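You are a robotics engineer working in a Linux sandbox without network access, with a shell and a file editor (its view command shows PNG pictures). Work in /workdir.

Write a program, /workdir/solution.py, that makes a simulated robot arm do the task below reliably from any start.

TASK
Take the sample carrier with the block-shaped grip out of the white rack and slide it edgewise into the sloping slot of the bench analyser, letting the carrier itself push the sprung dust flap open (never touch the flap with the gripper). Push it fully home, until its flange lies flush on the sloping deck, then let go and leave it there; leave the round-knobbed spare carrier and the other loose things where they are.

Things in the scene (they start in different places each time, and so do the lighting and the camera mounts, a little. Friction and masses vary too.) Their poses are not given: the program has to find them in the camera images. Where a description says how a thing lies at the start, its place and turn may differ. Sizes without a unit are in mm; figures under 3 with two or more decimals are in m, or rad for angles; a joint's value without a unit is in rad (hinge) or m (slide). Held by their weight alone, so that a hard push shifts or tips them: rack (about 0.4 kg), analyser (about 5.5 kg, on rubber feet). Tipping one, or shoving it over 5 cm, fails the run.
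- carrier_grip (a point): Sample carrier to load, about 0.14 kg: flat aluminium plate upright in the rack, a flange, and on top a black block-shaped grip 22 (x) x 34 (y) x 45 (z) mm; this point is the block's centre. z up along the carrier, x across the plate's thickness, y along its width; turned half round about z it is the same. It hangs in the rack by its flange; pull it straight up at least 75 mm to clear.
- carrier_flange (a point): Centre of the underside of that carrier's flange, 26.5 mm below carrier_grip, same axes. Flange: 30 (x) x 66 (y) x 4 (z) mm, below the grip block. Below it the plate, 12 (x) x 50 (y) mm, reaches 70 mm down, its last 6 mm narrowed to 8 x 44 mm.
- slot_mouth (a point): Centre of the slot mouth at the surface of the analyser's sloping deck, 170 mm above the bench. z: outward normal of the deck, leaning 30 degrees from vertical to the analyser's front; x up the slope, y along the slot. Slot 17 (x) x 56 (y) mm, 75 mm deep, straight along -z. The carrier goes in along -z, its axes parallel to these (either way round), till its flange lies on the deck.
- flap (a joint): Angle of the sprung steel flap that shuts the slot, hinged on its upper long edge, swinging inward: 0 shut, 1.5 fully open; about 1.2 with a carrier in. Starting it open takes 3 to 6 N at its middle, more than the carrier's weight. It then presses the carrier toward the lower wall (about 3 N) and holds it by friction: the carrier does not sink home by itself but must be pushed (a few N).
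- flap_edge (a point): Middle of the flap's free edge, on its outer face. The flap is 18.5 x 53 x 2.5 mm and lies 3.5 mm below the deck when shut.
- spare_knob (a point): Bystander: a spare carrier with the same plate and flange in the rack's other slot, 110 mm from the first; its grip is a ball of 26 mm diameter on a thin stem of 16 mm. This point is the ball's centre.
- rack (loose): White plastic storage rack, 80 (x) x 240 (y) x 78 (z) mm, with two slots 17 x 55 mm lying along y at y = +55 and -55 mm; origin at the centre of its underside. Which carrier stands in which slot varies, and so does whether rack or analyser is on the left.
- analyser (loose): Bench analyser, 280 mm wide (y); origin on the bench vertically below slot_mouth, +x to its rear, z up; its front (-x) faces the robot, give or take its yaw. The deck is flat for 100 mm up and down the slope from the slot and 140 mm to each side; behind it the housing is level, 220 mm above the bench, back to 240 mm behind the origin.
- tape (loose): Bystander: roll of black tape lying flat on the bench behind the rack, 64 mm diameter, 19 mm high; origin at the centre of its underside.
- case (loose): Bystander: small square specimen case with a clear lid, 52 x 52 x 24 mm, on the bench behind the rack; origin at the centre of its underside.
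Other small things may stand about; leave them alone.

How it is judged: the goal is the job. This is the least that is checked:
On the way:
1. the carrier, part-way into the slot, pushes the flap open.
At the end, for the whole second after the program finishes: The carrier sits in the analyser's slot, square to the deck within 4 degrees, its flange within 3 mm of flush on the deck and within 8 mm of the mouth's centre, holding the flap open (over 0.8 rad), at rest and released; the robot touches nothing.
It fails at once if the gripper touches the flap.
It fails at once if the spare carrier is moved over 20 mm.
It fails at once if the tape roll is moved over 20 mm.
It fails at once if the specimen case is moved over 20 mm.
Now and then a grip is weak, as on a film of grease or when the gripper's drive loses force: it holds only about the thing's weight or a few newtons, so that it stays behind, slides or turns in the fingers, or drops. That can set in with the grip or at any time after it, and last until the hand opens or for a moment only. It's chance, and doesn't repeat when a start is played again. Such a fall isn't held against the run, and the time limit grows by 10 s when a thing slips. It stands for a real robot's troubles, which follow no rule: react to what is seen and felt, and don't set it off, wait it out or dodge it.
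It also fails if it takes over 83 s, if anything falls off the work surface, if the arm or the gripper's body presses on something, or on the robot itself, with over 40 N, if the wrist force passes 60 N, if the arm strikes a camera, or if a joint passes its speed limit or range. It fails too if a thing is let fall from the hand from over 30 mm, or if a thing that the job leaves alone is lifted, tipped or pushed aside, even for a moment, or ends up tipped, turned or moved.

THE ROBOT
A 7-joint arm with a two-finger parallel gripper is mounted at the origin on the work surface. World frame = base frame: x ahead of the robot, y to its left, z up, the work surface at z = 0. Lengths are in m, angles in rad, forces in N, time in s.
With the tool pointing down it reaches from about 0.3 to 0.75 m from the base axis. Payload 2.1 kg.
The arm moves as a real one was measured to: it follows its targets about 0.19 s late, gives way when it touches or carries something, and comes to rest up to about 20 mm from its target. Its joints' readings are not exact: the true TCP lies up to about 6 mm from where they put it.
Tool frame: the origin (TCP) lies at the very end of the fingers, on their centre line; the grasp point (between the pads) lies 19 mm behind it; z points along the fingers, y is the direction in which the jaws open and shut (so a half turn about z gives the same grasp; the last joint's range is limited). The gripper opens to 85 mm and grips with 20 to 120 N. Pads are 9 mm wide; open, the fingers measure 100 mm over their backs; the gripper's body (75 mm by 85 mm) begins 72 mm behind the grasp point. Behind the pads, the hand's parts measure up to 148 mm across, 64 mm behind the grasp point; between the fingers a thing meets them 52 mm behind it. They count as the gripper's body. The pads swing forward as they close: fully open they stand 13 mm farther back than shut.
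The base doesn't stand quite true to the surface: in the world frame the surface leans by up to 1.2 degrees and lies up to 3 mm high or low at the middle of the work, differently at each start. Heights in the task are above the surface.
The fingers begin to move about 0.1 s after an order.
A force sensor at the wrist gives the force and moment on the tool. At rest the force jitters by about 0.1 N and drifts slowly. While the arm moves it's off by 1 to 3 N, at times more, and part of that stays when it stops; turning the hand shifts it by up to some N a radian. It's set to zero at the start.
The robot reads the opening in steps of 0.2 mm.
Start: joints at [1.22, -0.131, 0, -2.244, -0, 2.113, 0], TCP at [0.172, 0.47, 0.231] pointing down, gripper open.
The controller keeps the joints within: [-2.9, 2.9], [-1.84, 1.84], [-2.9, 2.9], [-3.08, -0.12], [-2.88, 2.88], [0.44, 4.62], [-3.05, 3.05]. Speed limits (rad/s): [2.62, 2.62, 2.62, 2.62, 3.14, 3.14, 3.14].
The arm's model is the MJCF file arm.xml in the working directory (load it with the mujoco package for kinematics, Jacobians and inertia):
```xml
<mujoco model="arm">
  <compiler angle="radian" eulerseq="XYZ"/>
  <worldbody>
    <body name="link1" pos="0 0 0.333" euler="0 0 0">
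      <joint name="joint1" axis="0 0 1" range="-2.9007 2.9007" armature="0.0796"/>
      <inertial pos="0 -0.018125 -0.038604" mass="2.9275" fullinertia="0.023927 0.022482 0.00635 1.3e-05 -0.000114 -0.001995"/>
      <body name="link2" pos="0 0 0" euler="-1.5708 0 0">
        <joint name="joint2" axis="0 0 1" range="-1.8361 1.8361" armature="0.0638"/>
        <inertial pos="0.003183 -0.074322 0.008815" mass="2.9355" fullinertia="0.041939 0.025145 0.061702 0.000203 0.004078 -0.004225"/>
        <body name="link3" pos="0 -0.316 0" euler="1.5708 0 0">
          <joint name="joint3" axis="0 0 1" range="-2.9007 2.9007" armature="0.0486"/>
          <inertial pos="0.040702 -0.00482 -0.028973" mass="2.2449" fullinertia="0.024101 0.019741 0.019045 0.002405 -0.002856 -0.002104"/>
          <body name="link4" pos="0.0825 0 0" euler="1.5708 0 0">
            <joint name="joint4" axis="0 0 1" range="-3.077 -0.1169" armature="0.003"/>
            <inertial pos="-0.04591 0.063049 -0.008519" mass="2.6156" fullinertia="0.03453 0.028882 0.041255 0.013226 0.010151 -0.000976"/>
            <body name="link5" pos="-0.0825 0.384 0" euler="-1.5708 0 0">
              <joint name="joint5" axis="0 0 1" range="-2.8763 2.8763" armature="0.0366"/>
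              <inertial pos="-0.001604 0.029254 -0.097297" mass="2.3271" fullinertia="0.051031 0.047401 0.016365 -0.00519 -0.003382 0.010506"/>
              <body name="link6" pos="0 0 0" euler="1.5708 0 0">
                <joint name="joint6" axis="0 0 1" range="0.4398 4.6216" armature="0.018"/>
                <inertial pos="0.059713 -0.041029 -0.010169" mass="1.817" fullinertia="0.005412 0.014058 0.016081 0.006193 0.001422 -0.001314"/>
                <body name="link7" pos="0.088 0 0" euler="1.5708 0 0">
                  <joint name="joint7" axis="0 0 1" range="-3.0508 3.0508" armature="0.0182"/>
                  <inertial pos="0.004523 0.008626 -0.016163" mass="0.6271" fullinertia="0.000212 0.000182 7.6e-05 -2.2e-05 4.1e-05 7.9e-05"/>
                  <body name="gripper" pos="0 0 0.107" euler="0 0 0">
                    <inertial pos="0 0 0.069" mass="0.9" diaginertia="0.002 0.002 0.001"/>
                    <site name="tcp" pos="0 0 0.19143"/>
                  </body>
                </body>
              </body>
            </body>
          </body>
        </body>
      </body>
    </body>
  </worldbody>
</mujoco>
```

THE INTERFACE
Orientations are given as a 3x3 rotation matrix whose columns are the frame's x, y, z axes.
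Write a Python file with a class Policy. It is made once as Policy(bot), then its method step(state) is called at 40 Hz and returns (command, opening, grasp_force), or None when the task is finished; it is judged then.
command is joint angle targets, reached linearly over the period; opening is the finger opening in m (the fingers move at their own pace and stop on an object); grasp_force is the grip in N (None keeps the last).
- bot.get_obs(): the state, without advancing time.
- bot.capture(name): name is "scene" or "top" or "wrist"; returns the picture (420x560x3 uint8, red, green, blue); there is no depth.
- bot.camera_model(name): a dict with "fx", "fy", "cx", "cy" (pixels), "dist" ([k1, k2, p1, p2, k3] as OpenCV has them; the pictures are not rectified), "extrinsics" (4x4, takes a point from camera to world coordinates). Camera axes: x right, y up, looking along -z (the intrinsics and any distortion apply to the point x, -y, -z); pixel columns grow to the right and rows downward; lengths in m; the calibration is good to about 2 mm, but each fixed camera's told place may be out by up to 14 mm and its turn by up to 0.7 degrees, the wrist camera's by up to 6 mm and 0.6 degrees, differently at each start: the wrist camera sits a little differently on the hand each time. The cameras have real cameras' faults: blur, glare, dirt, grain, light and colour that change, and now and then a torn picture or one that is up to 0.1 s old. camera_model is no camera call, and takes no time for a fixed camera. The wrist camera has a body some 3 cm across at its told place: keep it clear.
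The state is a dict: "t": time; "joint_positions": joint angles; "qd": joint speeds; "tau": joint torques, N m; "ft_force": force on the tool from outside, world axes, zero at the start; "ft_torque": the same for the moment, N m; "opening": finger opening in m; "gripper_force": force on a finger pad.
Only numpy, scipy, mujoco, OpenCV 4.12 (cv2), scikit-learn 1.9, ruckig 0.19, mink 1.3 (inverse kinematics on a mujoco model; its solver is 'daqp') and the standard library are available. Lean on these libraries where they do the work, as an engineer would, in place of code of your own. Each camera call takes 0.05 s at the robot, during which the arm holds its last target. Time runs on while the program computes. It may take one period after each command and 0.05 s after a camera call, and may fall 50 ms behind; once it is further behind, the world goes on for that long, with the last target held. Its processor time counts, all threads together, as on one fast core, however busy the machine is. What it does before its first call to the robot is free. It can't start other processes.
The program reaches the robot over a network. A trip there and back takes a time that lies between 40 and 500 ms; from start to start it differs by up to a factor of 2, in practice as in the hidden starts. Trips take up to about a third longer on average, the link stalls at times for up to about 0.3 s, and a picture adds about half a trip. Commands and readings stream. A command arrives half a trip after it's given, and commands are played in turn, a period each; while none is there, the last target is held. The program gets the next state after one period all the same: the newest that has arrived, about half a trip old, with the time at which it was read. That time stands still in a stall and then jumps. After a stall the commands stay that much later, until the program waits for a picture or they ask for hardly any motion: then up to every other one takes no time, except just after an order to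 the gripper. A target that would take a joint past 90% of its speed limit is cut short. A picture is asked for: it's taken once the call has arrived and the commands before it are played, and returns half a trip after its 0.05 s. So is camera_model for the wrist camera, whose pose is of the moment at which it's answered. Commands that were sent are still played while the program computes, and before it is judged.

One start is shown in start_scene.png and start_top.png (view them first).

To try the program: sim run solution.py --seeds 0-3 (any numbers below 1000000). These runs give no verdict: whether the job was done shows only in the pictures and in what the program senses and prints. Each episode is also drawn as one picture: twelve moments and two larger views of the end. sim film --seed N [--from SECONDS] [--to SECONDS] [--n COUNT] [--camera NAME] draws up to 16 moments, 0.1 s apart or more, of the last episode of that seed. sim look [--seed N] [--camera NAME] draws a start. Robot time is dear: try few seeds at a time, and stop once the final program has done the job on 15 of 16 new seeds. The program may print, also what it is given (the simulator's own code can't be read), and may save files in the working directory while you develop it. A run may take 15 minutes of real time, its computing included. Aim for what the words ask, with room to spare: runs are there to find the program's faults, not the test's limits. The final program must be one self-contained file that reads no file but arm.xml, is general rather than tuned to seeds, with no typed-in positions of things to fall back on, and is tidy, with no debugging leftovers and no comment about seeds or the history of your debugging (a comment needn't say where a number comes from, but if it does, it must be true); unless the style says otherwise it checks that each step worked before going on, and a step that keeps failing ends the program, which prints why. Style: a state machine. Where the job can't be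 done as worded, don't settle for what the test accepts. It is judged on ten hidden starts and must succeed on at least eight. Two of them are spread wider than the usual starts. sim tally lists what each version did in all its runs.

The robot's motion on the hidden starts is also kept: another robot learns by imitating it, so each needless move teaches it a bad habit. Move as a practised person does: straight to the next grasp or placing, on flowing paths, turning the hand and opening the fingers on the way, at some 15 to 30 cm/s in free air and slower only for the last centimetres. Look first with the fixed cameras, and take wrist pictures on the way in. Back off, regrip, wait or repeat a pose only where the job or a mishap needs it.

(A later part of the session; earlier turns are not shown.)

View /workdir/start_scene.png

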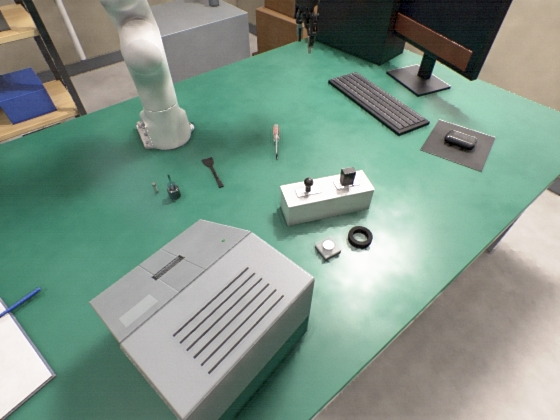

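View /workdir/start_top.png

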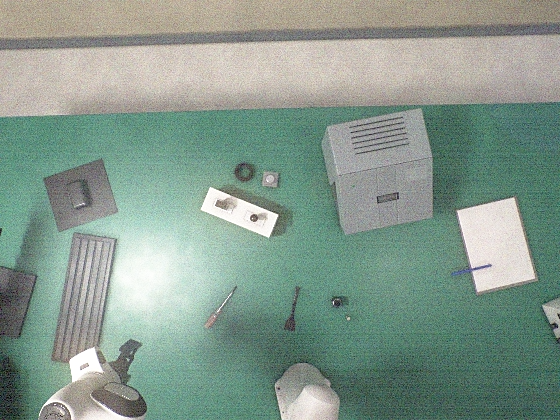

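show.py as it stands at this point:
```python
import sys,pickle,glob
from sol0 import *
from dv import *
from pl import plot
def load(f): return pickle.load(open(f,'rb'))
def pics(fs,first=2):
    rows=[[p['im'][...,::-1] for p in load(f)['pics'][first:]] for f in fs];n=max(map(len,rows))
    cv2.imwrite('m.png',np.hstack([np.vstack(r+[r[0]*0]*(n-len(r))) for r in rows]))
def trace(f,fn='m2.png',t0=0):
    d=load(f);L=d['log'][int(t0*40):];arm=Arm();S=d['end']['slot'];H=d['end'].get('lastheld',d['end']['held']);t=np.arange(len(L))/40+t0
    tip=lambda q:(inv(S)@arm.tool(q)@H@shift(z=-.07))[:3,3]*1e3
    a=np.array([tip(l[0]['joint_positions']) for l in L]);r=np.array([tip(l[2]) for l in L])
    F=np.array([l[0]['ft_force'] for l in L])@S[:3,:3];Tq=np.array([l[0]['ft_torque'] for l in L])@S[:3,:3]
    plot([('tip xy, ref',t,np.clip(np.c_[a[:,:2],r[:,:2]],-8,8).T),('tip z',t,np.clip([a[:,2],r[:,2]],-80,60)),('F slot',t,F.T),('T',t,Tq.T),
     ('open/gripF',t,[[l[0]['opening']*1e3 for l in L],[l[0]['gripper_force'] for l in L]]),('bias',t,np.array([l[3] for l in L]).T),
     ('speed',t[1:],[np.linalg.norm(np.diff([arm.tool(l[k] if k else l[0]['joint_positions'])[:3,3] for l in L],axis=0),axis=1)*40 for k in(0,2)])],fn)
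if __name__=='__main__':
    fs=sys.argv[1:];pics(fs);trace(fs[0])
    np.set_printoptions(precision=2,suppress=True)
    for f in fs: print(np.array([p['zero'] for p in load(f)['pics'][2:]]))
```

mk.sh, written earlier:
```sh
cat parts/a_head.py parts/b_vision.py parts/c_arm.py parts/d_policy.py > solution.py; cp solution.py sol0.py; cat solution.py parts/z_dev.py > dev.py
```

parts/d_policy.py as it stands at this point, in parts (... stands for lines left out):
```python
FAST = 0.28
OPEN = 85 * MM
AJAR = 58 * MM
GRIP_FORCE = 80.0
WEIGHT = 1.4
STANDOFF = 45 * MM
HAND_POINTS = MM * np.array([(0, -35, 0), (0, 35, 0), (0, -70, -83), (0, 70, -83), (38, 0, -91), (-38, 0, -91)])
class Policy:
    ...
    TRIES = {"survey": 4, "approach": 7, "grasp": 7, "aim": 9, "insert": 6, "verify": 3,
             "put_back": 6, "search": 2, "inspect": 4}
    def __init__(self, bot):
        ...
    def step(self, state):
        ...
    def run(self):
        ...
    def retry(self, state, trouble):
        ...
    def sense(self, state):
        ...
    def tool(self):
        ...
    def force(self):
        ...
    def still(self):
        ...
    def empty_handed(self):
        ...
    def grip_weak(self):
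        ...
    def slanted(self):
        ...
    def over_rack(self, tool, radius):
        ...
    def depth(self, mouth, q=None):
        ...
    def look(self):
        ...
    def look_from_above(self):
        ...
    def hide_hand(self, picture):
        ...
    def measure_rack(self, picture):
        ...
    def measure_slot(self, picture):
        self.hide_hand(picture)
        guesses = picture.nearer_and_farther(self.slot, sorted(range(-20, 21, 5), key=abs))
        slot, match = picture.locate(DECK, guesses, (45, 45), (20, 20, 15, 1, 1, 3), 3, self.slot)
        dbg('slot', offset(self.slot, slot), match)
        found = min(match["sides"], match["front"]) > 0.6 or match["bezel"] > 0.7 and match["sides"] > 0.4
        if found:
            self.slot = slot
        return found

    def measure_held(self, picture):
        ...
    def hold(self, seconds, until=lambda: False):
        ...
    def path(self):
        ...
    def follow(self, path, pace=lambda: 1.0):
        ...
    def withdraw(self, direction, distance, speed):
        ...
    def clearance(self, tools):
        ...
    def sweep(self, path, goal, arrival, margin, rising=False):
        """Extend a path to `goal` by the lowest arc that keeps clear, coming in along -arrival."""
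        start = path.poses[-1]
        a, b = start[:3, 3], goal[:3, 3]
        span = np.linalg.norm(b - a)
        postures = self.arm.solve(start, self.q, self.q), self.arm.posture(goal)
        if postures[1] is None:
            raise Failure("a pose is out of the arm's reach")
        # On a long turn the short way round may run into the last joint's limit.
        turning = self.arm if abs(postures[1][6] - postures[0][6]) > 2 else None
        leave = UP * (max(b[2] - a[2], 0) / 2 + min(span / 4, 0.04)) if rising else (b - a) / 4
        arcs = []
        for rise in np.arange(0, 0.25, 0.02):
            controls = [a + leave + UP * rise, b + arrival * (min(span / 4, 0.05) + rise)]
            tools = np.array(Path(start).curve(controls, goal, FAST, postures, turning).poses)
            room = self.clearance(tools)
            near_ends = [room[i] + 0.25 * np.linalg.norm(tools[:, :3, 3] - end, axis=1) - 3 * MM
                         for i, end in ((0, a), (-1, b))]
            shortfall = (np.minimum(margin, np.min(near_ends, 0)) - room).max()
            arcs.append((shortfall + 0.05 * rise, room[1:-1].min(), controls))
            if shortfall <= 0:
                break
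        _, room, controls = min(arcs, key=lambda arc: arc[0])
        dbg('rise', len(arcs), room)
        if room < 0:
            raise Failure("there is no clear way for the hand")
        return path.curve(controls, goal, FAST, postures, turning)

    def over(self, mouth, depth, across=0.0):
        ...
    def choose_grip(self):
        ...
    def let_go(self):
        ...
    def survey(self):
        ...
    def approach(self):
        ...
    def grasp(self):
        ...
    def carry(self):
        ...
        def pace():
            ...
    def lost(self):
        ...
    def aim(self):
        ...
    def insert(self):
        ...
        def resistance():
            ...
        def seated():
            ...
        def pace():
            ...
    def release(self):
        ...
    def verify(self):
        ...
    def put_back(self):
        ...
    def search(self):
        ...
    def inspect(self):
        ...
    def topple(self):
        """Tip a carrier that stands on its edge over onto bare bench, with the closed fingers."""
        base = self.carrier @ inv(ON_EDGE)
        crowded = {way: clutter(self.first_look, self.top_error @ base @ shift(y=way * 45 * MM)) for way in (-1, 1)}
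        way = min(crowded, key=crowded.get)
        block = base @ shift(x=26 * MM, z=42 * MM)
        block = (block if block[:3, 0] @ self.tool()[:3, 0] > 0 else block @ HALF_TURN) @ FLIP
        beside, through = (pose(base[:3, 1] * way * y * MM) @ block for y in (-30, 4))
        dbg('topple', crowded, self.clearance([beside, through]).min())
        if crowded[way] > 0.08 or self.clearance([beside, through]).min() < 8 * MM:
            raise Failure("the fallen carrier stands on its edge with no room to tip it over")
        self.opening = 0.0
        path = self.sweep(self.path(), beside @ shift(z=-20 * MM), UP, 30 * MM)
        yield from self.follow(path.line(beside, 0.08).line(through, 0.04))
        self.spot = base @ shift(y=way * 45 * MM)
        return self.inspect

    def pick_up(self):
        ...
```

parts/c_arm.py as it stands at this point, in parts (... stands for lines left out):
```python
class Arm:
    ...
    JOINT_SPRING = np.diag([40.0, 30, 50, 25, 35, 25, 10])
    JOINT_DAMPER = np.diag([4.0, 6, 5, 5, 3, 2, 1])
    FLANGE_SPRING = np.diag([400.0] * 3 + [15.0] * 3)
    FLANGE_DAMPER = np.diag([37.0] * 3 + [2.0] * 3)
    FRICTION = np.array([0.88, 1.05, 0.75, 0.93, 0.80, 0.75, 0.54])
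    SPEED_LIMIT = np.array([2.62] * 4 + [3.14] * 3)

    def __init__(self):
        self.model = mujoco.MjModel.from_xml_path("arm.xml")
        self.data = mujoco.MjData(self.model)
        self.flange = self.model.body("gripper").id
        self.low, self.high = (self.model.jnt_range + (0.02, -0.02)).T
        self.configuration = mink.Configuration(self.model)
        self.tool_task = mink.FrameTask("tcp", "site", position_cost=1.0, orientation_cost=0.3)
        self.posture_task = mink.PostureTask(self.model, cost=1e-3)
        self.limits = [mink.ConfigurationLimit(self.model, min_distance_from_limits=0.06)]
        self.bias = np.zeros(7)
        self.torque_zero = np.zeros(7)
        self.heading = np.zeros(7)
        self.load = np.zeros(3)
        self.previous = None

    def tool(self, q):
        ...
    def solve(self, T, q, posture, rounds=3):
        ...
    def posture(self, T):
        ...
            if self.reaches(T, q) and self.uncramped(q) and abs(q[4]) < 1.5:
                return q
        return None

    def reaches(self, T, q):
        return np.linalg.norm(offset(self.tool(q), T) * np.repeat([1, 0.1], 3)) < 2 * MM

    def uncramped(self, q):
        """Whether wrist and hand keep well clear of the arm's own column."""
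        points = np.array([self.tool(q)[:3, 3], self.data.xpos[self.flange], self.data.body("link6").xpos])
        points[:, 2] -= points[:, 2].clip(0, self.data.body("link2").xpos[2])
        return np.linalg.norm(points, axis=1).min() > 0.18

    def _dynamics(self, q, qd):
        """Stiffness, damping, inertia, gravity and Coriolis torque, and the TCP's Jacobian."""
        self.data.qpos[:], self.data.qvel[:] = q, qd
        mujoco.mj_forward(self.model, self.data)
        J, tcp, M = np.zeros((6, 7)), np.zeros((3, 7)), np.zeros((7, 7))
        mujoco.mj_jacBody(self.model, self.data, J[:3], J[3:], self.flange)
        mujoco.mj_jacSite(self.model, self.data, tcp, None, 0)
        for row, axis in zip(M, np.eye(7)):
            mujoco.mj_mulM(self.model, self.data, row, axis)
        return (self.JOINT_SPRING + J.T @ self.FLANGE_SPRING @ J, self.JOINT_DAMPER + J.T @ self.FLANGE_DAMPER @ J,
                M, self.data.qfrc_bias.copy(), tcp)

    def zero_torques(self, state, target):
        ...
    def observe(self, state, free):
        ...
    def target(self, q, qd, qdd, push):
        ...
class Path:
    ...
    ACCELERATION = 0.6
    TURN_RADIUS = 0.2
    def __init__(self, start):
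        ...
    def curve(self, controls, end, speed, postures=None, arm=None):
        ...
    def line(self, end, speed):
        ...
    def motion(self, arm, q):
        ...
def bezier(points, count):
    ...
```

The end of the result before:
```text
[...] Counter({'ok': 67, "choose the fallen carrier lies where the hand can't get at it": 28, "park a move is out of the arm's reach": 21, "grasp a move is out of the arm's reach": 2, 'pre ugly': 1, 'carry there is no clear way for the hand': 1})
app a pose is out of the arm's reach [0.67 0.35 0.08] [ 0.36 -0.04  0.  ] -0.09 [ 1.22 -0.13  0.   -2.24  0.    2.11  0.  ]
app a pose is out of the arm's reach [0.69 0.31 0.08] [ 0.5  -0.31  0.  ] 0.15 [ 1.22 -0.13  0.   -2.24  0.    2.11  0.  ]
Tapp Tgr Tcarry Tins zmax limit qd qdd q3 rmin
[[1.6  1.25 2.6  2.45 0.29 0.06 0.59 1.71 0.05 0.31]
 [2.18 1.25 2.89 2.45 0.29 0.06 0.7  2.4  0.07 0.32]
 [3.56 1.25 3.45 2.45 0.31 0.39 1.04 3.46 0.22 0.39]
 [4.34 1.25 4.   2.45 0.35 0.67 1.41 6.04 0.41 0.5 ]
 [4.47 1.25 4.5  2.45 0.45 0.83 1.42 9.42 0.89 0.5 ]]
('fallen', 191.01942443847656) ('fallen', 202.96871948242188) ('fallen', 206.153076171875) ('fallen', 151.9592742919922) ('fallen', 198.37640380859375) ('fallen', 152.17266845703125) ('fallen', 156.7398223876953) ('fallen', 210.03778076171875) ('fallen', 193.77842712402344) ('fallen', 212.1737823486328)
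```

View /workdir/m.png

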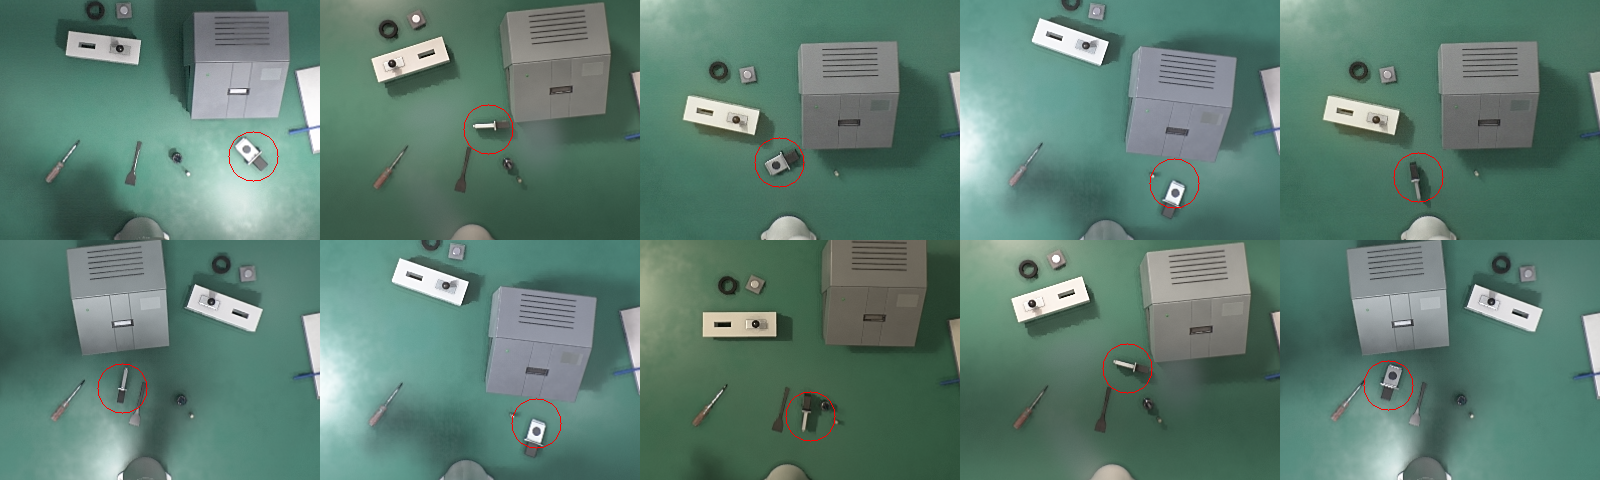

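```bash
cd /workdir; python - <<'E'
def rep(a,b):
    global s
    assert s.count(a)==1,(s.count(a),a)
    s=s.replace(a,b)
s=open('parts/d_policy.py').read()
rep('''        arcs = []
''','''        radii = np.linalg.norm(np.linspace(a, b, 20)[:, :2], axis=1)
        bow = max(min(radii[0], radii[-1], 0.36) - radii.min(), 0)
        arcs = []
''')
rep('''            tools = np.array(Path(start)''','''            if bow > 0.01:
                controls.insert(1, np.mean(controls, 0) + unit((unit(a) + unit(b)) * (1, 1, 0)) * bow * 3)
            tools = np.array(Path(start)''')
rep('''by the lowest arc that keeps clear, coming in along -arrival."""''','''by the lowest arc that keeps clear, coming in along -arrival.

        The arc bows outward where a straight way would pass close to the arm's base.
        """''')
open('parts/d_policy.py','w').write(s)
E
sh mk.sh; python t14.py | tail -1; python t9.py | tail -6; . ./inj.sh; inj 'd<0.27' 14 .04 22,6;  inj 'd<0.14' 14 .04 26,27; inj 'd<0.14' 5 .0345 25
cat dev.py - > dev2.py <<'E'
_P2=Policy
class Policy(_P2):
    n=0
    def insert(s):
        s.n+=1
        if s.n==1: s.slot=s.slot@shift(x=-.0075)
        return (yield from super().insert())
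E
sim run dev2.py --seeds 7 | grep -v -e ' rise ' -e 'fingers \['
```

```text
Counter({'ok': 67, "choose the fallen carrier lies where the hand can't get at it": 28, "park a move is out of the arm's reach": 21, "grasp a move is out of the arm's reach": 2, 'pre ugly': 1, 'carry there is no clear way for the hand': 1})
Tapp Tgr Tcarry Tins zmax limit qd qdd q3 rmin
[[1.6  1.25 2.6  2.45 0.29 0.06 0.59 1.71 0.05 0.31]
 [2.18 1.25 2.89 2.45 0.29 0.06 0.7  2.36 0.07 0.34]
 [3.59 1.25 3.45 2.45 0.31 0.41 1.04 3.5  0.22 0.39]
 [4.35 1.25 4.   2.45 0.35 0.67 1.41 6.04 0.41 0.5 ]
 [4.5  1.25 4.5  2.45 0.45 0.83 1.42 9.42 0.89 0.5 ]]
seed 22: ran (19.99 s, 0.89 s of it while the program computed)
  peaks (forces smoothed over 0.04 s; joint_speed as a share of its limit): {'wrist_N': 5.47, 'joint_speed': 0.32}
    6.8 grasp [ 0.92  0.25 -1.45  0.01  0.14 -0.03] 0.032 81.839
    9.9 s: the carrier slipped out of the fingers; next: search.
    13.7 fallen 197.553
    18.0 lying [-2.22 -6.29  1.96 -3.32  0.15  0.01] 0.429
    18.0 lying [ -12.32    5.29  -19.37    1.41 -175.7   -21.66] 0.87
    18.0 topple {-1: 0.0, 1: 0.01} -0.009
    Stopped: the fallen carrier stands on its edge with no room to tip it over.
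    /workdir/data/r_1799221791294942865.pkl
seed 6: ran (33.87 s, 0.86 s of it while the program computed)
  peaks (forces smoothed over 0.04 s; joint_speed as a share of its limit): {'wrist_N': 6.29, 'joint_speed': 0.46}
    7.9 grasp [ 0.79  0.61 -1.45 -0.08  0.13 -0.05] 0.032 79.283
    10.8 s: the carrier slipped out of the fingers; next: search.
    13.5 fallen 195.845
    17.9 lying [ -5.55   0.62 -25.94 170.21   0.63 -23.15] 0.989
    21.4 lying [ 1.7  -3.18  7.4  -0.67 -0.88  0.4 ] 0.99
    23.2 grasp [-0.09  1.81 -0.23 -0.12  0.    0.09] 0.031 81.934
    26.8 held [ 0.64  0.9  -1.65  0.61 -0.   -0.03] 0.922
    26.8 slot [ 7.42 -0.48 -2.22  0.24  0.76  0.35] {'bezel': 1.0, 'front': 1.0, 'sides': 0.74}
    30.4 seated [  -3.09   -0.31   -0.64   -0.01    0.2  -179.85] 6.327
    32.4 final [  -2.49   -0.53   -0.28    0.     -0.13 -179.54] 0.9
    Done: the carrier is home in the analyser.
    /workdir/data/r_1799221791309232924.pkl
seed 6 drawn, picture: /workdir/pics/film_49_6.png
seed 22 drawn, picture: /workdir/pics/film_49_22.png
2 run
seed 26: stopped at 21.04 s: the arm or the gripper's body pressed on something with over 40 N (21.04 s, 0.73 s of it while the program computed)
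  peaks (forces smoothed over 0.04 s; joint_speed as a share of its limit): {'wrist_N': 5.11, 'joint_speed': 0.35}
    7.8 grasp [ 0.74  0.07 -1.16  0.    0.12 -0.06] 0.032 81.366
    11.3 s: the carrier slipped out of the fingers; next: search.
    14.2 fallen 205.989
    17.9 lying [-0.68  2.02 -0.63  7.7   0.47 -2.11] 1.0
seed 27: ran (33.21 s, 2.32 s of it while the program computed)
  peaks (forces smoothed over 0.04 s; joint_speed as a share of its limit): {'wrist_N': 4.63, 'joint_speed': 0.31}
    6.8 grasp [ 0.85 -0.73 -1.48  0.19  0.04 -0.08] 0.032 79.308
    11.1 s: the carrier slipped out of the fingers; next: search.
    15.2 fallen 158.436
    20.1 lying [   5.14  -10.43  -47.04 -177.88    0.11   25.09] 0.391
    20.1 lying [ -0.37  -1.08 -25.6   -1.03 178.05  21.35] 0.815
    20.1 topple {-1: 0.15, 1: 0.03} 0.138
    25.5 lying [  0.72 -37.    -2.54   5.07   0.14  -0.83] 0.395
    25.5 lying [-44.33  -1.79  -3.79  -0.04   2.61  -0.01] 0.806
    25.5 topple {-1: 0.17, 1: 0.07} 0.136
    31.1 lying [  3.53 -37.75   0.55   7.89  -0.05  -0.76] 0.452
    31.1 lying [-45.59  -3.06  -1.53   0.04   0.09  -0.75] 0.815
    31.1 topple {-1: 0.18, 1: 0.08} 0.135
    Stopped: the fallen carrier stands on its edge with no room to tip it over.
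    /workdir/data/r_1799221841960943315.pkl
seed 26 drawn, picture: /workdir/pics/film_51_26.png
seed 27 drawn, picture: /workdir/pics/film_51_27.png
2 run
seed 25: ran (34.93 s, 1.6 s of it while the program computed)
  peaks (forces smoothed over 0.04 s; joint_speed as a share of its limit): {'wrist_N': 6.16, 'joint_speed': 0.46}
    7.5 grasp [ 0.51  0.33 -0.88 -0.07  0.08 -0.03] 0.032 81.674
    11.1 s: the carrier slipped out of the fingers; next: search.
    13.8 fallen 196.782
    16.8 lying [  -5.33   14.21  -22.39 -166.99    0.12   23.84] 1.0
    19.6 lying [ 4.5   0.67  3.38 -0.81  0.05  0.17] 0.922
    21.4 grasp [ 0.06  0.64 -0.67 -0.1   0.03  0.03] 0.031 81.279
    25.0 held [ 2.26  0.78 -0.47  0.43  0.96 -0.03] 0.777
    25.0 slot [  7.92  -8.52 -10.64  -0.85   0.02   0.42] {'bezel': 0.6, 'front': 0.96, 'sides': 0.57}
    25.7 s: slot and carrier don't both show clearly; next: aim.
    26.3 held [-0.15 -0.1   0.06  0.23 -0.15 -0.05] 0.81
    26.3 slot [  7.6   -9.14 -11.04  -0.85   0.04   0.31] {'bezel': 0.5, 'front': 0.96, 'sides': 0.6}
    26.8 s: slot and carrier don't both show clearly; next: aim.
    27.4 held [-0.18 -0.09  0.06  0.13 -0.11 -0.03] 0.803
    27.4 slot [  7.62  -8.78 -10.67  -0.84   0.02   0.42] {'bezel': 0.6, 'front': 1.0, 'sides': 0.6}
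    28.0 s: slot and carrier don't both show clearly; next: aim.
    28.5 held [-0.02 -0.03 -0.01  0.06 -0.01 -0.03] 0.803
    28.5 slot [  7.62  -8.88 -10.43  -0.85   0.04   0.41] {'bezel': 0.55, 'front': 1.0, 'sides': 0.57}
    29.0 s: slot and carrier don't both show clearly; next: aim.
    29.6 held [-0.05 -0.03  0.02  0.05 -0.01 -0.03] 0.819
    29.6 slot [  7.48  -8.98 -10.39  -0.83  -0.     0.35] {'bezel': 0.5, 'front': 0.96, 'sides': 0.55}
    30.1 s: slot and carrier don't both show clearly; next: aim.
    30.7 held [-0.04 -0.04  0.03  0.05 -0.01 -0.02] 0.81
    30.7 slot [  7.63  -8.99 -10.67  -0.84   0.     0.39] {'bezel': 0.5, 'front': 0.96, 'sides': 0.55}
    31.1 s: slot and carrier don't both show clearly; next: aim.
    31.7 held [ 0.06  0.03 -0.03 -0.    0.   -0.02] 0.81
    31.7 slot [  7.65  -9.22 -10.81  -0.86   0.06   0.34] {'bezel': 0.5, 'front': 1.0, 'sides': 0.57}
    32.2 s: slot and carrier don't both show clearly; next: aim.
    32.8 held [ 0.02 -0.02 -0.    0.    0.05 -0.03] 0.821
    32.8 slot [  7.56  -8.68 -10.6   -0.87   0.03   0.36] {'bezel': 0.5, 'front': 0.96, 'sides': 0.57}
    33.3 s: slot and carrier don't both show clearly; next: aim.
    Stopped: aim keeps failing; the last trouble: slot and carrier don't both show clearly.
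    /workdir/data/r_1799221887976405092.pkl
seed 25 drawn, picture: /workdir/pics/film_52_25.png
1 run
seed 7: ran (21.14 s, 0.54 s of it while the program computed)
  peaks (forces smoothed over 0.04 s; joint_speed as a share of its limit): {'wrist_N': 19.07, 'joint_speed': 0.29}
  printed:
    4.4 rack [ 6.88 -3.01  8.06  0.25 -0.96 -1.96] {'ends': 1.0, 'sides': 0.94}
    4.4 standing [-0.16 -0.74 -0.19  0.   -0.08  0.15] [{'block': 1.0, 'flange': 0.77}, {'block': 0.31, 'flange': 0.87}]
    6.4 grasp [ 1.32  0.05 -1.28  0.11  0.19  0.08] 0.032 79.277
    10.6 held [-0.69  0.18 -0.21 -0.02 -0.53 -0.02] 0.867
    10.6 slot [ -4.18  -6.31 -10.25   0.94  -0.17   0.43] {'bezel': 1.0, 'front': 0.65, 'sides': 1.0}
    12.8 seated [ 3.52 -0.31 64.72 -0.04 -0.46  0.02] 17.937
    13.7 s: the carrier jammed in the slot; next: aim.
    14.4 held [-0.38 -0.35  0.89 -0.08 -0.09 -0.  ] 0.804
    14.4 slot [ 6.85  0.35  0.1   0.02 -0.06  0.02] {'bezel': 1.0, 'front': 0.91, 'sides': 0.95}
    17.8 seated [-1.66 -0.05  1.74  0.15 -0.26  0.04] 11.146
    19.7 final [-2.57 -0.5   0.73  0.03 -0.11 -0.14] 1.0
    Done: the carrier is home in the analyser.
    /workdir/data/r_1799221941071627868.pkl
seed 7 drawn, picture: /workdir/pics/film_53_7.png
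1 run
```

View /workdir/pics/film_51_26.png

```bash
cd /workdir; cat > t15.py <<'E'
from show import *
import sol0
sol0.dbg=lambda *a:None
np.set_printoptions(precision=2,suppress=True,linewidth=170,legacy='1.25')
d=load('data/r_1799221576720695105.pkl');e=d['end'];p=Policy(None);arm=p.arm
def dist(q):
    P=np.array([arm.tool(q)[:3,3],arm.data.xpos[arm.flange],arm.data.body('link6').xpos]);P[:,2]-=P[:,2].clip(0,.333);return np.linalg.norm(P,axis=1).round(3)
for k in('slot','rack','side','mount','carrier'):setattr(p,k,e[k])
p.q=e['st']['joint_positions'];g=p.choose_grip();m=p.sweep(p.path(),g,-g[:3,2],.03).motion(arm,p.q)
for q in m[::12,0]:print(q,dist(q).tolist())
print('closest in ordinary runs')
R=[]
for f in glob.glob('data/r_*'):
    Q=np.array([l[0]['joint_positions'] for l in load(f)['log'][::5]]);D=np.array([dist(q) for q in Q]);i=D[:,2].argmin();R.append((D[i,2],Q[i].round(2).tolist(),D.min(0).tolist()))
for r in sorted(R)[:6]:print(r)
for x,y in[(.36,.1),(.36,.15),(.38,.11),(.40,.11),(.38,.2),(.42,.11)]:
  for yaw in(-.3,0,.3):
    S=pose((x,y,0),UP*yaw)@SLOT_IN_ANALYSER;r=[]
    for z in(.115,.06,0):
        q=arm.posture(S@shift(z=z)@TOP_GRIP);r.append(None if q is None else dist(q)[2])
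    print(x,y,yaw,r,q)
E
python t15.py
```

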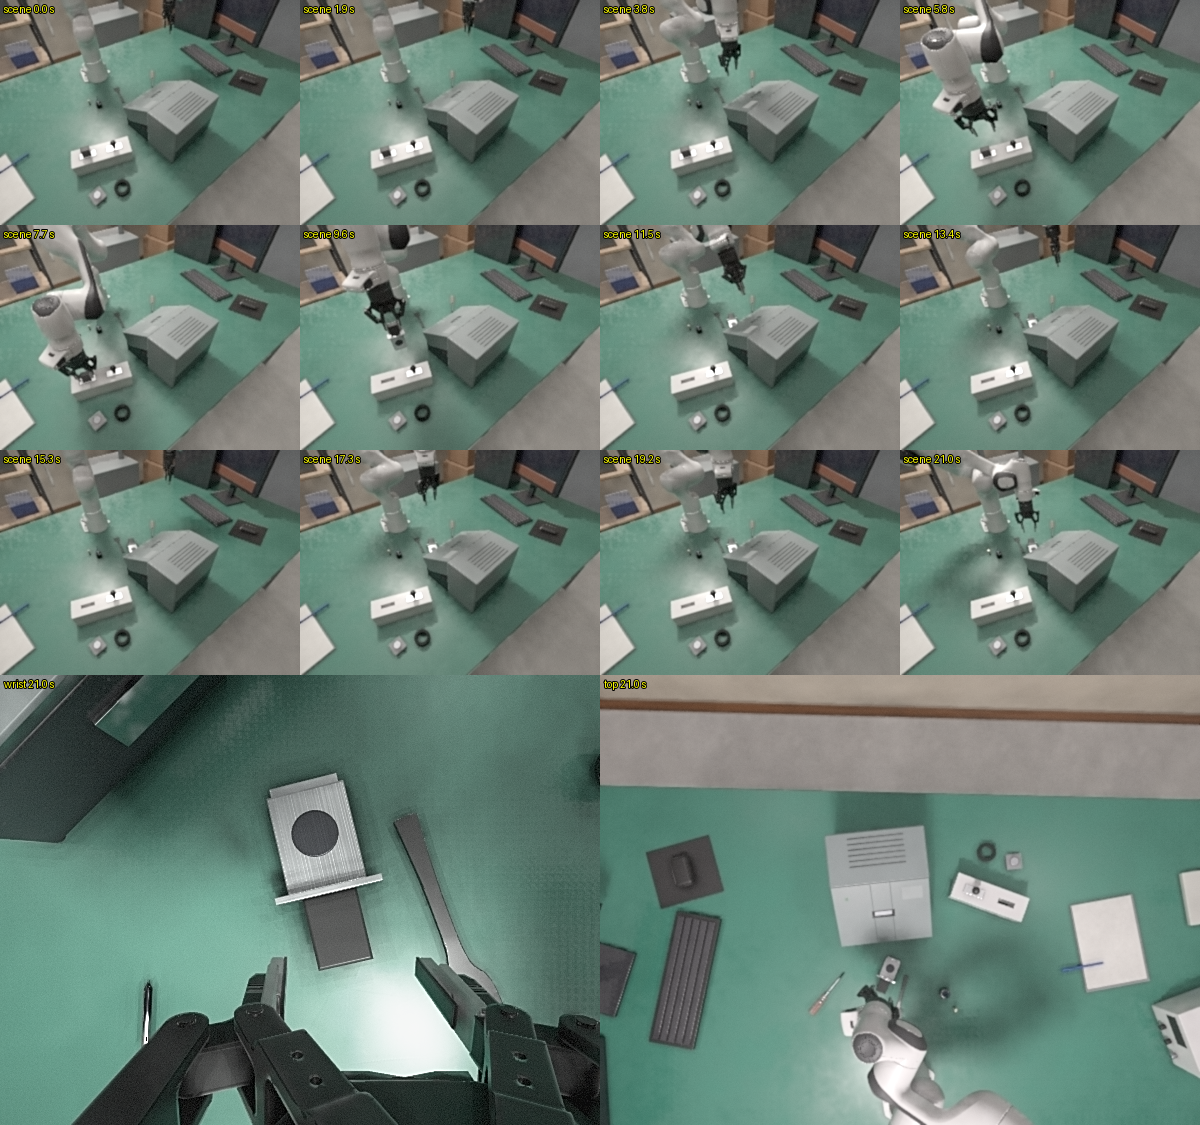

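```text
[ 0.37 -0.65 -0.   -2.63  0.    1.98 -0.  ] [0.346, 0.366, 0.343]
[ 0.37 -0.65 -0.   -2.65 -0.    2.   -0.01] [0.345, 0.363, 0.337]
[ 0.47 -0.64 -0.07 -2.72 -0.07  2.07 -0.15] [0.34, 0.35, 0.316]
[ 0.63 -0.64 -0.19 -2.78 -0.21  2.13 -0.41] [0.334, 0.339, 0.296]
[ 0.78 -0.66 -0.32 -2.83 -0.35  2.18 -0.67] [0.33, 0.328, 0.278]
[ 0.9  -0.68 -0.45 -2.89 -0.51  2.23 -0.94] [0.326, 0.317, 0.26]
[ 1.   -0.7  -0.59 -2.95 -0.69  2.29 -1.21] [0.323, 0.307, 0.242]
[ 1.08 -0.7  -0.73 -3.   -0.87  2.37 -1.49] [0.32, 0.297, 0.225]
[ 1.14 -0.62 -0.88 -3.02 -1.04  2.48 -1.62] [0.319, 0.292, 0.219]
[ 1.14 -0.57 -0.88 -3.02 -1.05  2.53 -1.62] [0.32, 0.293, 0.219]
closest in ordinary runs
(0.219, [-0.46, -1.37, 0.06, -3.02, 0.28, 2.1, -0.51], [0.199, 0.234, 0.219])
(0.219, [-0.45, -1.36, 0.05, -3.02, 0.26, 2.11, -0.5], [0.201, 0.236, 0.219])
(0.22, [-0.21, -1.36, 0.01, -3.01, 0.18, 2.08, -0.49], [0.288, 0.257, 0.22])
(0.22, [-0.16, -1.37, 0.03, -3.01, 0.17, 2.06, -0.45], [0.288, 0.256, 0.22])
(0.234, [-0.43, -0.75, -0.25, -2.97, 0.23, 2.69, -0.71], [0.372, 0.322, 0.234])
(0.237, [-0.32, -0.73, -0.28, -2.96, 0.29, 2.69, -0.85], [0.353, 0.311, 0.237])
0.36 0.1 -0.3 [0.228, 0.219, 0.219] [ 0.85 -0.82 -0.47 -3.02 -1.1   2.36  1.52]
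0.36 0.1 0 [0.219, None, None] None
0.36 0.1 0.3 [None, None, None] None
0.36 0.15 -0.3 [0.257, 0.234, 0.222] [ 0.24 -0.7   0.41 -3.01 -0.33  2.67  1.17]
0.36 0.15 0 [0.219, 0.219, 0.219] [ 0.92 -0.8  -0.55 -3.02 -1.16  2.49  1.32]
0.36 0.15 0.3 [0.219, None, None] None
0.38 0.11 -0.3 [0.242, 0.221, 0.219] [ 0.26 -0.67  0.17 -3.02 -0.56  2.7   1.19]
0.38 0.11 0 [0.219, 0.219, 0.219] [ 0.84 -0.83 -0.66 -3.02 -1.22  2.52  1.2 ]
0.38 0.11 0.3 [0.219, 0.219, 0.219] [-0.51 -1.19  1.06 -3.02  1.45  2.26 -0.91]
0.4 0.11 -0.3 [0.251, 0.234, 0.229] [ 0.05 -0.62  0.4  -2.99 -0.31  2.79  1.  ]
0.4 0.11 0 [0.219, 0.219, 0.219] [ 0.41 -0.62 -0.21 -3.02 -0.81  2.83  0.94]
0.4 0.11 0.3 [0.219, 0.219, 0.219] [-0.08 -0.68  0.58 -3.02  0.98  2.82 -0.7 ]
0.38 0.2 -0.3 [0.298, 0.28, 0.273] [ 0.28 -0.5   0.4  -2.85 -0.51  2.64  1.39]
0.38 0.2 0 [0.249, 0.235, 0.234] [ 0.23 -0.58  0.39 -2.97 -0.29  2.86  0.88]
0.38 0.2 0.3 [0.219, 0.219, 0.219] [ 0.49 -0.56 -0.05 -3.02 -0.52  2.95  0.62]
0.42 0.11 -0.3 [0.262, 0.248, 0.247] [-0.01 -0.55  0.42 -2.93 -0.36  2.82  1.01]
0.42 0.11 0 [0.227, 0.219, 0.22] [ 0.07 -0.56  0.26 -3.01 -0.14  2.96  0.47]
0.42 0.11 0.3 [0.219, 0.219, 0.219] [ 0.17 -0.55  0.2  -3.02  0.47  2.98 -0.38]
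```

```bash
cd /workdir; python - <<'E'
def rep(a,b):
    global s
    assert s.count(a)==1,(s.count(a),a)
    s=s.replace(a,b)
s=open('parts/c_arm.py').read()
rep('''
    def __init__(self):
        self.model = mujoco.MjModel.from_xml_path("arm.xml")
''','''    # Rough capsules (body, ends, radius) for the parts that can meet when the elbow is folded.
    COLUMN = [("link1", (0, 0, -0.333, 0, 0, 0), 0.07), ("link2", (0, 0, -0.07, 0, 0, 0.07), 0.065),
              ("link2", (0, 0, 0.05, 0, -0.18, 0), 0.06)]
    WRIST = [("link5", (0, -0.01, 0, 0, 0.08, 0), 0.055), ("link5", (0, 0.08, 0, 0, 0.07, -0.1), 0.04),
             ("link7", (0, 0, -0.04, 0, 0, 0.25), 0.055)]
    SELF_GAP = 25 * MM

    def __init__(self):
        spec = mujoco.MjSpec.from_file("arm.xml")
        names = [[f"{part}{i}" for i in range(3)] for part in ("column", "wrist")]
        for name, (body, ends, radius) in zip(names[0] + names[1], self.COLUMN + self.WRIST):
            spec.body(body).add_geom(name=name, type=mujoco.mjtGeom.mjGEOM_CAPSULE, fromto=ends, size=(radius, 0, 0))
        self.model = spec.compile()
        self.pairs = [(self.model.geom(a).id, self.model.geom(b).id) for a in names[0] for b in names[1]]
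''')
rep("min_distance_from_limits=0.06)]",'''min_distance_from_limits=0.06),
                       mink.CollisionAvoidanceLimit(self.model, [names], minimum_distance_from_collisions=self.SELF_GAP,
                                                    collision_detection_distance=0.15)]''')
a=s.index("    def uncramped");b=s.index("    def _dynamics(")
s=s[:a]+'''    def self_gap(self, q):
        self.tool(q)
        return min(mujoco.mj_geomDistance(self.model, self.data, a, b, 0.3, None) for a, b in self.pairs)

    def uncramped(self, q):
        return self.self_gap(q) > 0.7 * self.SELF_GAP

'''+s[b:]
open('parts/c_arm.py','w').write(s)
E
sh mk.sh; cat > t16.py <<'E'
from show import *
np.set_printoptions(precision=2,suppress=True,linewidth=170,legacy='1.25')
arm=Arm()
for q in [[.9,-.68,-.45,-2.89,-.51,2.23,-.94],[1,-.7,-.59,-2.95,-.69,2.29,-1.21],[1.08,-.7,-.73,-3,-.87,2.37,-1.49],[1.14,-.62,-.88,-3.02,-1.04,2.48,-1.62]]:print('crash path',round(arm.self_gap(q),3))
R=[];S=[]
for f in glob.glob('data/r_*'):
    d=load(f);Q=np.array([l[0]['joint_positions'] for l in d['log'][::5]]);D=np.array([arm.self_gap(q) for q in Q]);i=D.argmin();R.append((D[i].round(3),Q[i].round(2).tolist()));S.append(np.hypot(*d['end']['slot'][:2,3]).round(2))
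for r in sorted(R)[:8]:print(r)
print(sorted(set(S)))
for x,y in[(.36,.1),(.36,.15),(.38,.11),(.40,.11),(.38,.2),(.42,.11)]:
 for sg in(1,-1):
  for yaw in(-.3,0,.3):
    S=pose((x,sg*y,0),UP*yaw*sg)@SLOT_IN_ANALYSER;r=[]
    for z in(.115,.06,0):
        q=arm.posture(S@shift(z=z)@TOP_GRIP);r.append(None if q is None else round(arm.self_gap(q),3))
    print(x,sg*y,yaw*sg,r,q)
E
python t16.py
```

```text
crash path 0.106
crash path 0.074
crash path 0.041
crash path 0.014
(0.074, [-0.13, -1.28, 0.1, -2.9, 0.1, 1.62, 0.14])
(0.076, [-0.14, -1.28, 0.1, -2.9, 0.1, 1.63, 0.14])
(0.078, [0.22, -0.23, 0.23, -2.85, -0.92, 2.37, -0.79])
(0.093, [-0.21, -1.36, 0.01, -3.01, 0.18, 2.08, -0.49])
(0.094, [-0.16, -1.37, 0.03, -3.01, 0.17, 2.06, -0.45])
(0.096, [-0.23, -0.53, -0.4, -2.96, 0.35, 2.94, -0.81])
(0.097, [-0.08, -0.52, -0.44, -2.94, 0.44, 2.93, -0.97])
(0.101, [-0.11, -0.51, -0.4, -2.94, 0.42, 2.91, -0.95])
[0.44, 0.45, 0.48, 0.54, 0.55, 0.57, 0.58, 0.59, 0.62, 0.63, 0.64, 0.68, 0.71]
0.36 0.1 -0.3 [0.075, 0.05, 0.033] [ 0.85 -0.82 -0.47 -3.02 -1.1   2.36  1.52]
0.36 0.1 0 [0.04, None, None] None
0.36 0.1 0.3 [None, None, None] None
0.36 -0.1 0.3 [0.096, 0.088, 0.072] [-0.85 -0.82  0.47 -3.02  1.1   2.36 -1.52]
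0.36 -0.1 0 [0.072, None, None] None
0.36 -0.1 -0.3 [None, None, None] None
0.36 0.15 -0.3 [0.096, 0.071, 0.051] [ 0.24 -0.7   0.41 -3.01 -0.33  2.67  1.17]
0.36 0.15 0 [0.069, 0.037, 0.027] [ 0.92 -0.8  -0.55 -3.02 -1.16  2.49  1.32]
0.36 0.15 0.3 [0.034, None, None] None
0.36 -0.15 0.3 [0.122, 0.097, 0.08] [-0.24 -0.7  -0.41 -3.01  0.33  2.67 -1.17]
0.36 -0.15 0 [0.09, 0.07, 0.067] [-0.92 -0.8   0.55 -3.02  1.16  2.49 -1.32]
0.36 -0.15 -0.3 [0.064, None, None] None
0.38 0.11 -0.3 [0.086, 0.064, 0.048] [ 0.26 -0.67  0.17 -3.02 -0.56  2.7   1.19]
0.38 0.11 0 [0.055, 0.025, 0.025] [ 0.78 -0.79 -0.59 -3.02 -1.16  2.57  1.17]
0.38 0.11 0.3 [0.062, 0.04, 0.036] [-0.51 -1.19  1.06 -3.02  1.45  2.26 -0.91]
0.38 -0.11 0.3 [0.109, 0.087, 0.089] [-0.26 -0.67 -0.17 -3.02  0.56  2.7  -1.19]
0.38 -0.11 0 [0.086, 0.058, 0.059] [-0.84 -0.83  0.66 -3.02  1.22  2.52 -1.2 ]
0.38 -0.11 -0.3 [0.034, 0.04, 0.035] [-1.07 -1.21  1.08 -3.02  1.45  2.25 -0.86]
0.4 0.11 -0.3 [0.095, 0.074, 0.059] [ 0.05 -0.62  0.4  -2.99 -0.31  2.79  1.  ]
0.4 0.11 0 [0.075, 0.047, 0.049] [ 0.41 -0.62 -0.21 -3.02 -0.81  2.83  0.94]
0.4 0.11 0.3 [0.074, 0.055, 0.066] [-0.08 -0.68  0.58 -3.02  0.98  2.82 -0.7 ]
0.4 -0.11 0.3 [0.119, 0.099, 0.087] [-0.05 -0.62 -0.4  -2.99  0.31  2.79 -1.  ]
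0.4 -0.11 0 [0.091, 0.079, 0.087] [-0.41 -0.62  0.21 -3.02  0.81  2.83 -0.94]
0.4 -0.11 -0.3 [0.053, 0.025, 0.037] [ 0.08 -0.68 -0.58 -3.02 -0.98  2.82  0.7 ]
0.38 0.2 -0.3 [0.127, 0.105, 0.087] [ 0.28 -0.5   0.4  -2.85 -0.51  2.64  1.39]
0.38 0.2 0 [0.096, 0.078, 0.065] [ 0.23 -0.58  0.39 -2.97 -0.29  2.86  0.88]
0.38 0.2 0.3 [0.084, 0.059, 0.066] [ 0.49 -0.56 -0.05 -3.02 -0.52  2.95  0.62]
0.38 -0.2 0.3 [0.16, 0.139, 0.128] [-0.28 -0.5  -0.4  -2.85  0.51  2.64 -1.39]
0.38 -0.2 0 [0.118, 0.102, 0.092] [-0.23 -0.58 -0.39 -2.97  0.29  2.86 -0.88]
0.38 -0.2 -0.3 [0.093, 0.087, 0.09] [-0.49 -0.56  0.05 -3.02  0.52  2.95 -0.62]
0.42 0.11 -0.3 [0.104, 0.086, 0.071] [-0.01 -0.55  0.42 -2.93 -0.36  2.82  1.01]
0.42 0.11 0 [0.088, 0.073, 0.071] [ 0.07 -0.56  0.26 -3.01 -0.14  2.96  0.47]
0.42 0.11 0.3 [0.091, 0.079, 0.09] [ 0.17 -0.55  0.2  -3.02  0.47  2.98 -0.38]
0.42 -0.11 0.3 [0.13, 0.112, 0.102] [ 0.01 -0.55 -0.42 -2.93  0.36  2.82 -1.01]
0.42 -0.11 0 [0.101, 0.091, 0.089] [-0.07 -0.56 -0.26 -3.01  0.14  2.96 -0.47]
0.42 -0.11 -0.3 [0.085, 0.058, 0.073] [-0.17 -0.55 -0.2  -3.02 -0.47  2.98  0.38]
```

```bash
cd /workdir; python - <<'E'
def rep(a,b):
    global s
    assert s.count(a)==1,(s.count(a),a)
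    s=s.replace(a,b)
s=open('parts/c_arm.py').read()
rep("SELF_GAP = 25 * MM","SELF_GAP = 60 * MM");rep("0.7 * self.SELF_GAP","0.85 * self.SELF_GAP")
rep("collision_detection_distance=0.15","collision_detection_distance=0.2")
open('parts/c_arm.py','w').write(s)
s=open('parts/d_policy.py').read()
rep("for y in (-30, 4))","for y in (-30, 22))")
rep('''min(match["sides"], match["front"]) > 0.6 or match["bezel"] > 0.7 and match["sides"] > 0.4''','''match["sides"] > 0.45 and match["sides"] + max(match["front"], match["bezel"]) > 1.35''')
open('parts/d_policy.py','w').write(s)
E
sh mk.sh; python t16.py | tail -24; python t9.py; python t14.py | tail -3; . ./inj.sh; inj 'd<0.14' 14 .04 26,27; inj 'd<0.14' 4 .0345 25
```

```text
0.38 0.11 -0.3 [0.086, 0.064, 0.06] [ 0.46 -0.65 -0.06 -2.98 -0.79  2.62  1.34]
0.38 0.11 0 [0.06, None, None] None
0.38 0.11 0.3 [0.062, None, None] None
0.38 -0.11 0.3 [0.109, 0.087, 0.089] [-0.26 -0.67 -0.17 -3.02  0.56  2.7  -1.19]
0.38 -0.11 0 [0.086, 0.06, 0.06] [-0.83 -0.82  0.65 -3.02  1.21  2.52 -1.2 ]
0.38 -0.11 -0.3 [0.061, None, None] None
0.4 0.11 -0.3 [0.095, 0.074, 0.06] [ 0.16 -0.6   0.24 -2.97 -0.53  2.75  1.14]
0.4 0.11 0 [0.075, None, None] None
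0.4 0.11 0.3 [0.074, None, 0.066] [-0.08 -0.68  0.58 -3.02  0.98  2.82 -0.7 ]
0.4 -0.11 0.3 [0.119, 0.099, 0.087] [-0.05 -0.62 -0.4  -2.99  0.31  2.79 -1.  ]
0.4 -0.11 0 [0.091, 0.079, 0.087] [-0.41 -0.62  0.21 -3.02  0.81  2.83 -0.94]
0.4 -0.11 -0.3 [0.06, None, 0.061] [-0.66 -0.7   0.65 -3.02  0.99  2.82 -0.61]
0.38 0.2 -0.3 [0.127, 0.105, 0.087] [ 0.28 -0.5   0.4  -2.85 -0.51  2.64  1.39]
0.38 0.2 0 [0.096, 0.078, 0.065] [ 0.23 -0.58  0.39 -2.97 -0.29  2.86  0.88]
0.38 0.2 0.3 [0.084, 0.06, 0.066] [ 0.49 -0.56 -0.05 -3.02 -0.52  2.95  0.62]
0.38 -0.2 0.3 [0.16, 0.139, 0.128] [-0.28 -0.5  -0.4  -2.85  0.51  2.64 -1.39]
0.38 -0.2 0 [0.118, 0.102, 0.092] [-0.23 -0.58 -0.39 -2.97  0.29  2.86 -0.88]
0.38 -0.2 -0.3 [0.093, 0.087, 0.09] [-0.49 -0.56  0.05 -3.02  0.52  2.95 -0.62]
0.42 0.11 -0.3 [0.104, 0.086, 0.071] [-0.01 -0.55  0.42 -2.93 -0.36  2.82  1.01]
0.42 0.11 0 [0.088, 0.073, 0.071] [ 0.07 -0.56  0.26 -3.01 -0.14  2.96  0.47]
0.42 0.11 0.3 [0.091, 0.079, 0.09] [ 0.17 -0.55  0.2  -3.02  0.47  2.98 -0.38]
0.42 -0.11 0.3 [0.13, 0.112, 0.102] [ 0.01 -0.55 -0.42 -2.93  0.36  2.82 -1.01]
0.42 -0.11 0 [0.101, 0.091, 0.089] [-0.07 -0.56 -0.26 -3.01  0.14  2.96 -0.47]
0.42 -0.11 -0.3 [0.085, 0.06, 0.073] [-0.17 -0.55 -0.2  -3.02 -0.47  2.98  0.38]
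ins a move is out of the arm's reach [ 0.6  -0.26  0.08] [0.36 0.12 0.  ] -0.09 [ 0.75 -1.22 -0.11 -3.02 -0.55  2.12  1.01]
ins a move is out of the arm's reach [ 0.58 -0.3   0.08] [0.39 0.13 0.  ] 0.06 [ 0.69 -1.18 -0.2  -3.02 -0.56  2.25  0.78]
app a pose is out of the arm's reach [0.67 0.35 0.08] [ 0.36 -0.04  0.  ] -0.09 [ 1.22 -0.13  0.   -2.24  0.    2.11  0.  ]
app a pose is out of the arm's reach [0.69 0.31 0.08] [ 0.5  -0.31  0.  ] 0.15 [ 1.22 -0.13  0.   -2.24  0.    2.11  0.  ]
Tapp Tgr Tcarry Tins zmax limit qd qdd q3 rmin
[[1.6  1.25 2.6  2.45 0.29 0.06 0.59 1.71 0.05 0.31]
 [2.18 1.25 2.89 2.45 0.29 0.08 0.7  2.35 0.07 0.35]
 [3.55 1.25 3.45 2.45 0.31 0.41 1.04 3.47 0.22 0.39]
 [4.35 1.25 4.   2.45 0.35 0.67 1.41 6.14 0.4  0.5 ]
 [4.5  1.25 4.5  2.45 0.45 0.83 1.42 9.42 0.78 0.5 ]]
Counter({'ok': 64, "choose the fallen carrier lies where the hand can't get at it": 39, "park a move is out of the arm's reach": 17})
seed 26: ran (19.87 s, 0.67 s of it while the program computed)
  peaks (forces smoothed over 0.04 s; joint_speed as a share of its limit): {'wrist_N': 5.01, 'joint_speed': 0.35}
    7.8 grasp [ 0.69  0.19 -1.18  0.    0.12 -0.05] 0.032 81.352
    11.3 s: the carrier slipped out of the fingers; next: search.
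    14.2 fallen 213.319
    18.0 lying [ 1.08  2.2  -0.17 -1.    0.24  0.52] 0.971
    Stopped: the fallen carrier lies where the hand can't get at it.
    /workdir/data/r_1799222073575472340.pkl
seed 27: ran (22.06 s, 0.72 s of it while the program computed)
  peaks (forces smoothed over 0.04 s; joint_speed as a share of its limit): {'wrist_N': 4.63, 'joint_speed': 0.31}
    6.7 grasp [ 0.64 -0.68 -1.34  0.15  0.03 -0.1 ] 0.032 79.277
    11.1 s: the carrier slipped out of the fingers; next: search.
    15.2 fallen 197.614
    20.2 lying [   4.2    -0.34  -34.99 -175.88   -1.95   24.17] 0.989
    Stopped: the fallen carrier lies where the hand can't get at it.
    /workdir/data/r_1799222073436053018.pkl
seed 26 drawn, picture: /workdir/pics/film_55_26.png
seed 27 drawn, picture: /workdir/pics/film_55_27.png
2 run
seed 25: ran (19.4 s, 0.59 s of it while the program computed)
  peaks (forces smoothed over 0.04 s; joint_speed as a share of its limit): {'wrist_N': 8.68, 'joint_speed': 0.3}
    7.6 grasp [ 0.85  0.22 -1.16 -0.06  0.13  0.02] 0.032 79.302
    11.2 held [ -6.54   0.19 -14.3    0.18   2.53  -0.08] 0.969
    11.2 slot [  9.2   -5.59 -10.43  -0.14   0.79   0.47] {'bezel': 0.5, 'front': 0.91, 'sides': 1.0}
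    12.0 s: the carrier has slipped in the fingers; next: aim.
    12.6 held [-0.18 -0.04  0.5   0.18 -0.12 -0.11] 0.976
    12.6 slot [-0.08  0.93  0.31 -0.31  0.19  0.01] {'bezel': 1.0, 'front': 0.91, 'sides': 1.0}
    16.0 seated [-2.05 -0.37 -0.35 -0.11  0.    0.15] 7.613
    18.0 final [-2.59 -0.87 -1.44  0.06 -0.12  0.  ] 0.983
    Done: the carrier is home in the analyser.
    /workdir/data/r_1799222103763733330.pkl
seed 25 drawn, picture: /workdir/pics/film_56_25.png
1 run
```

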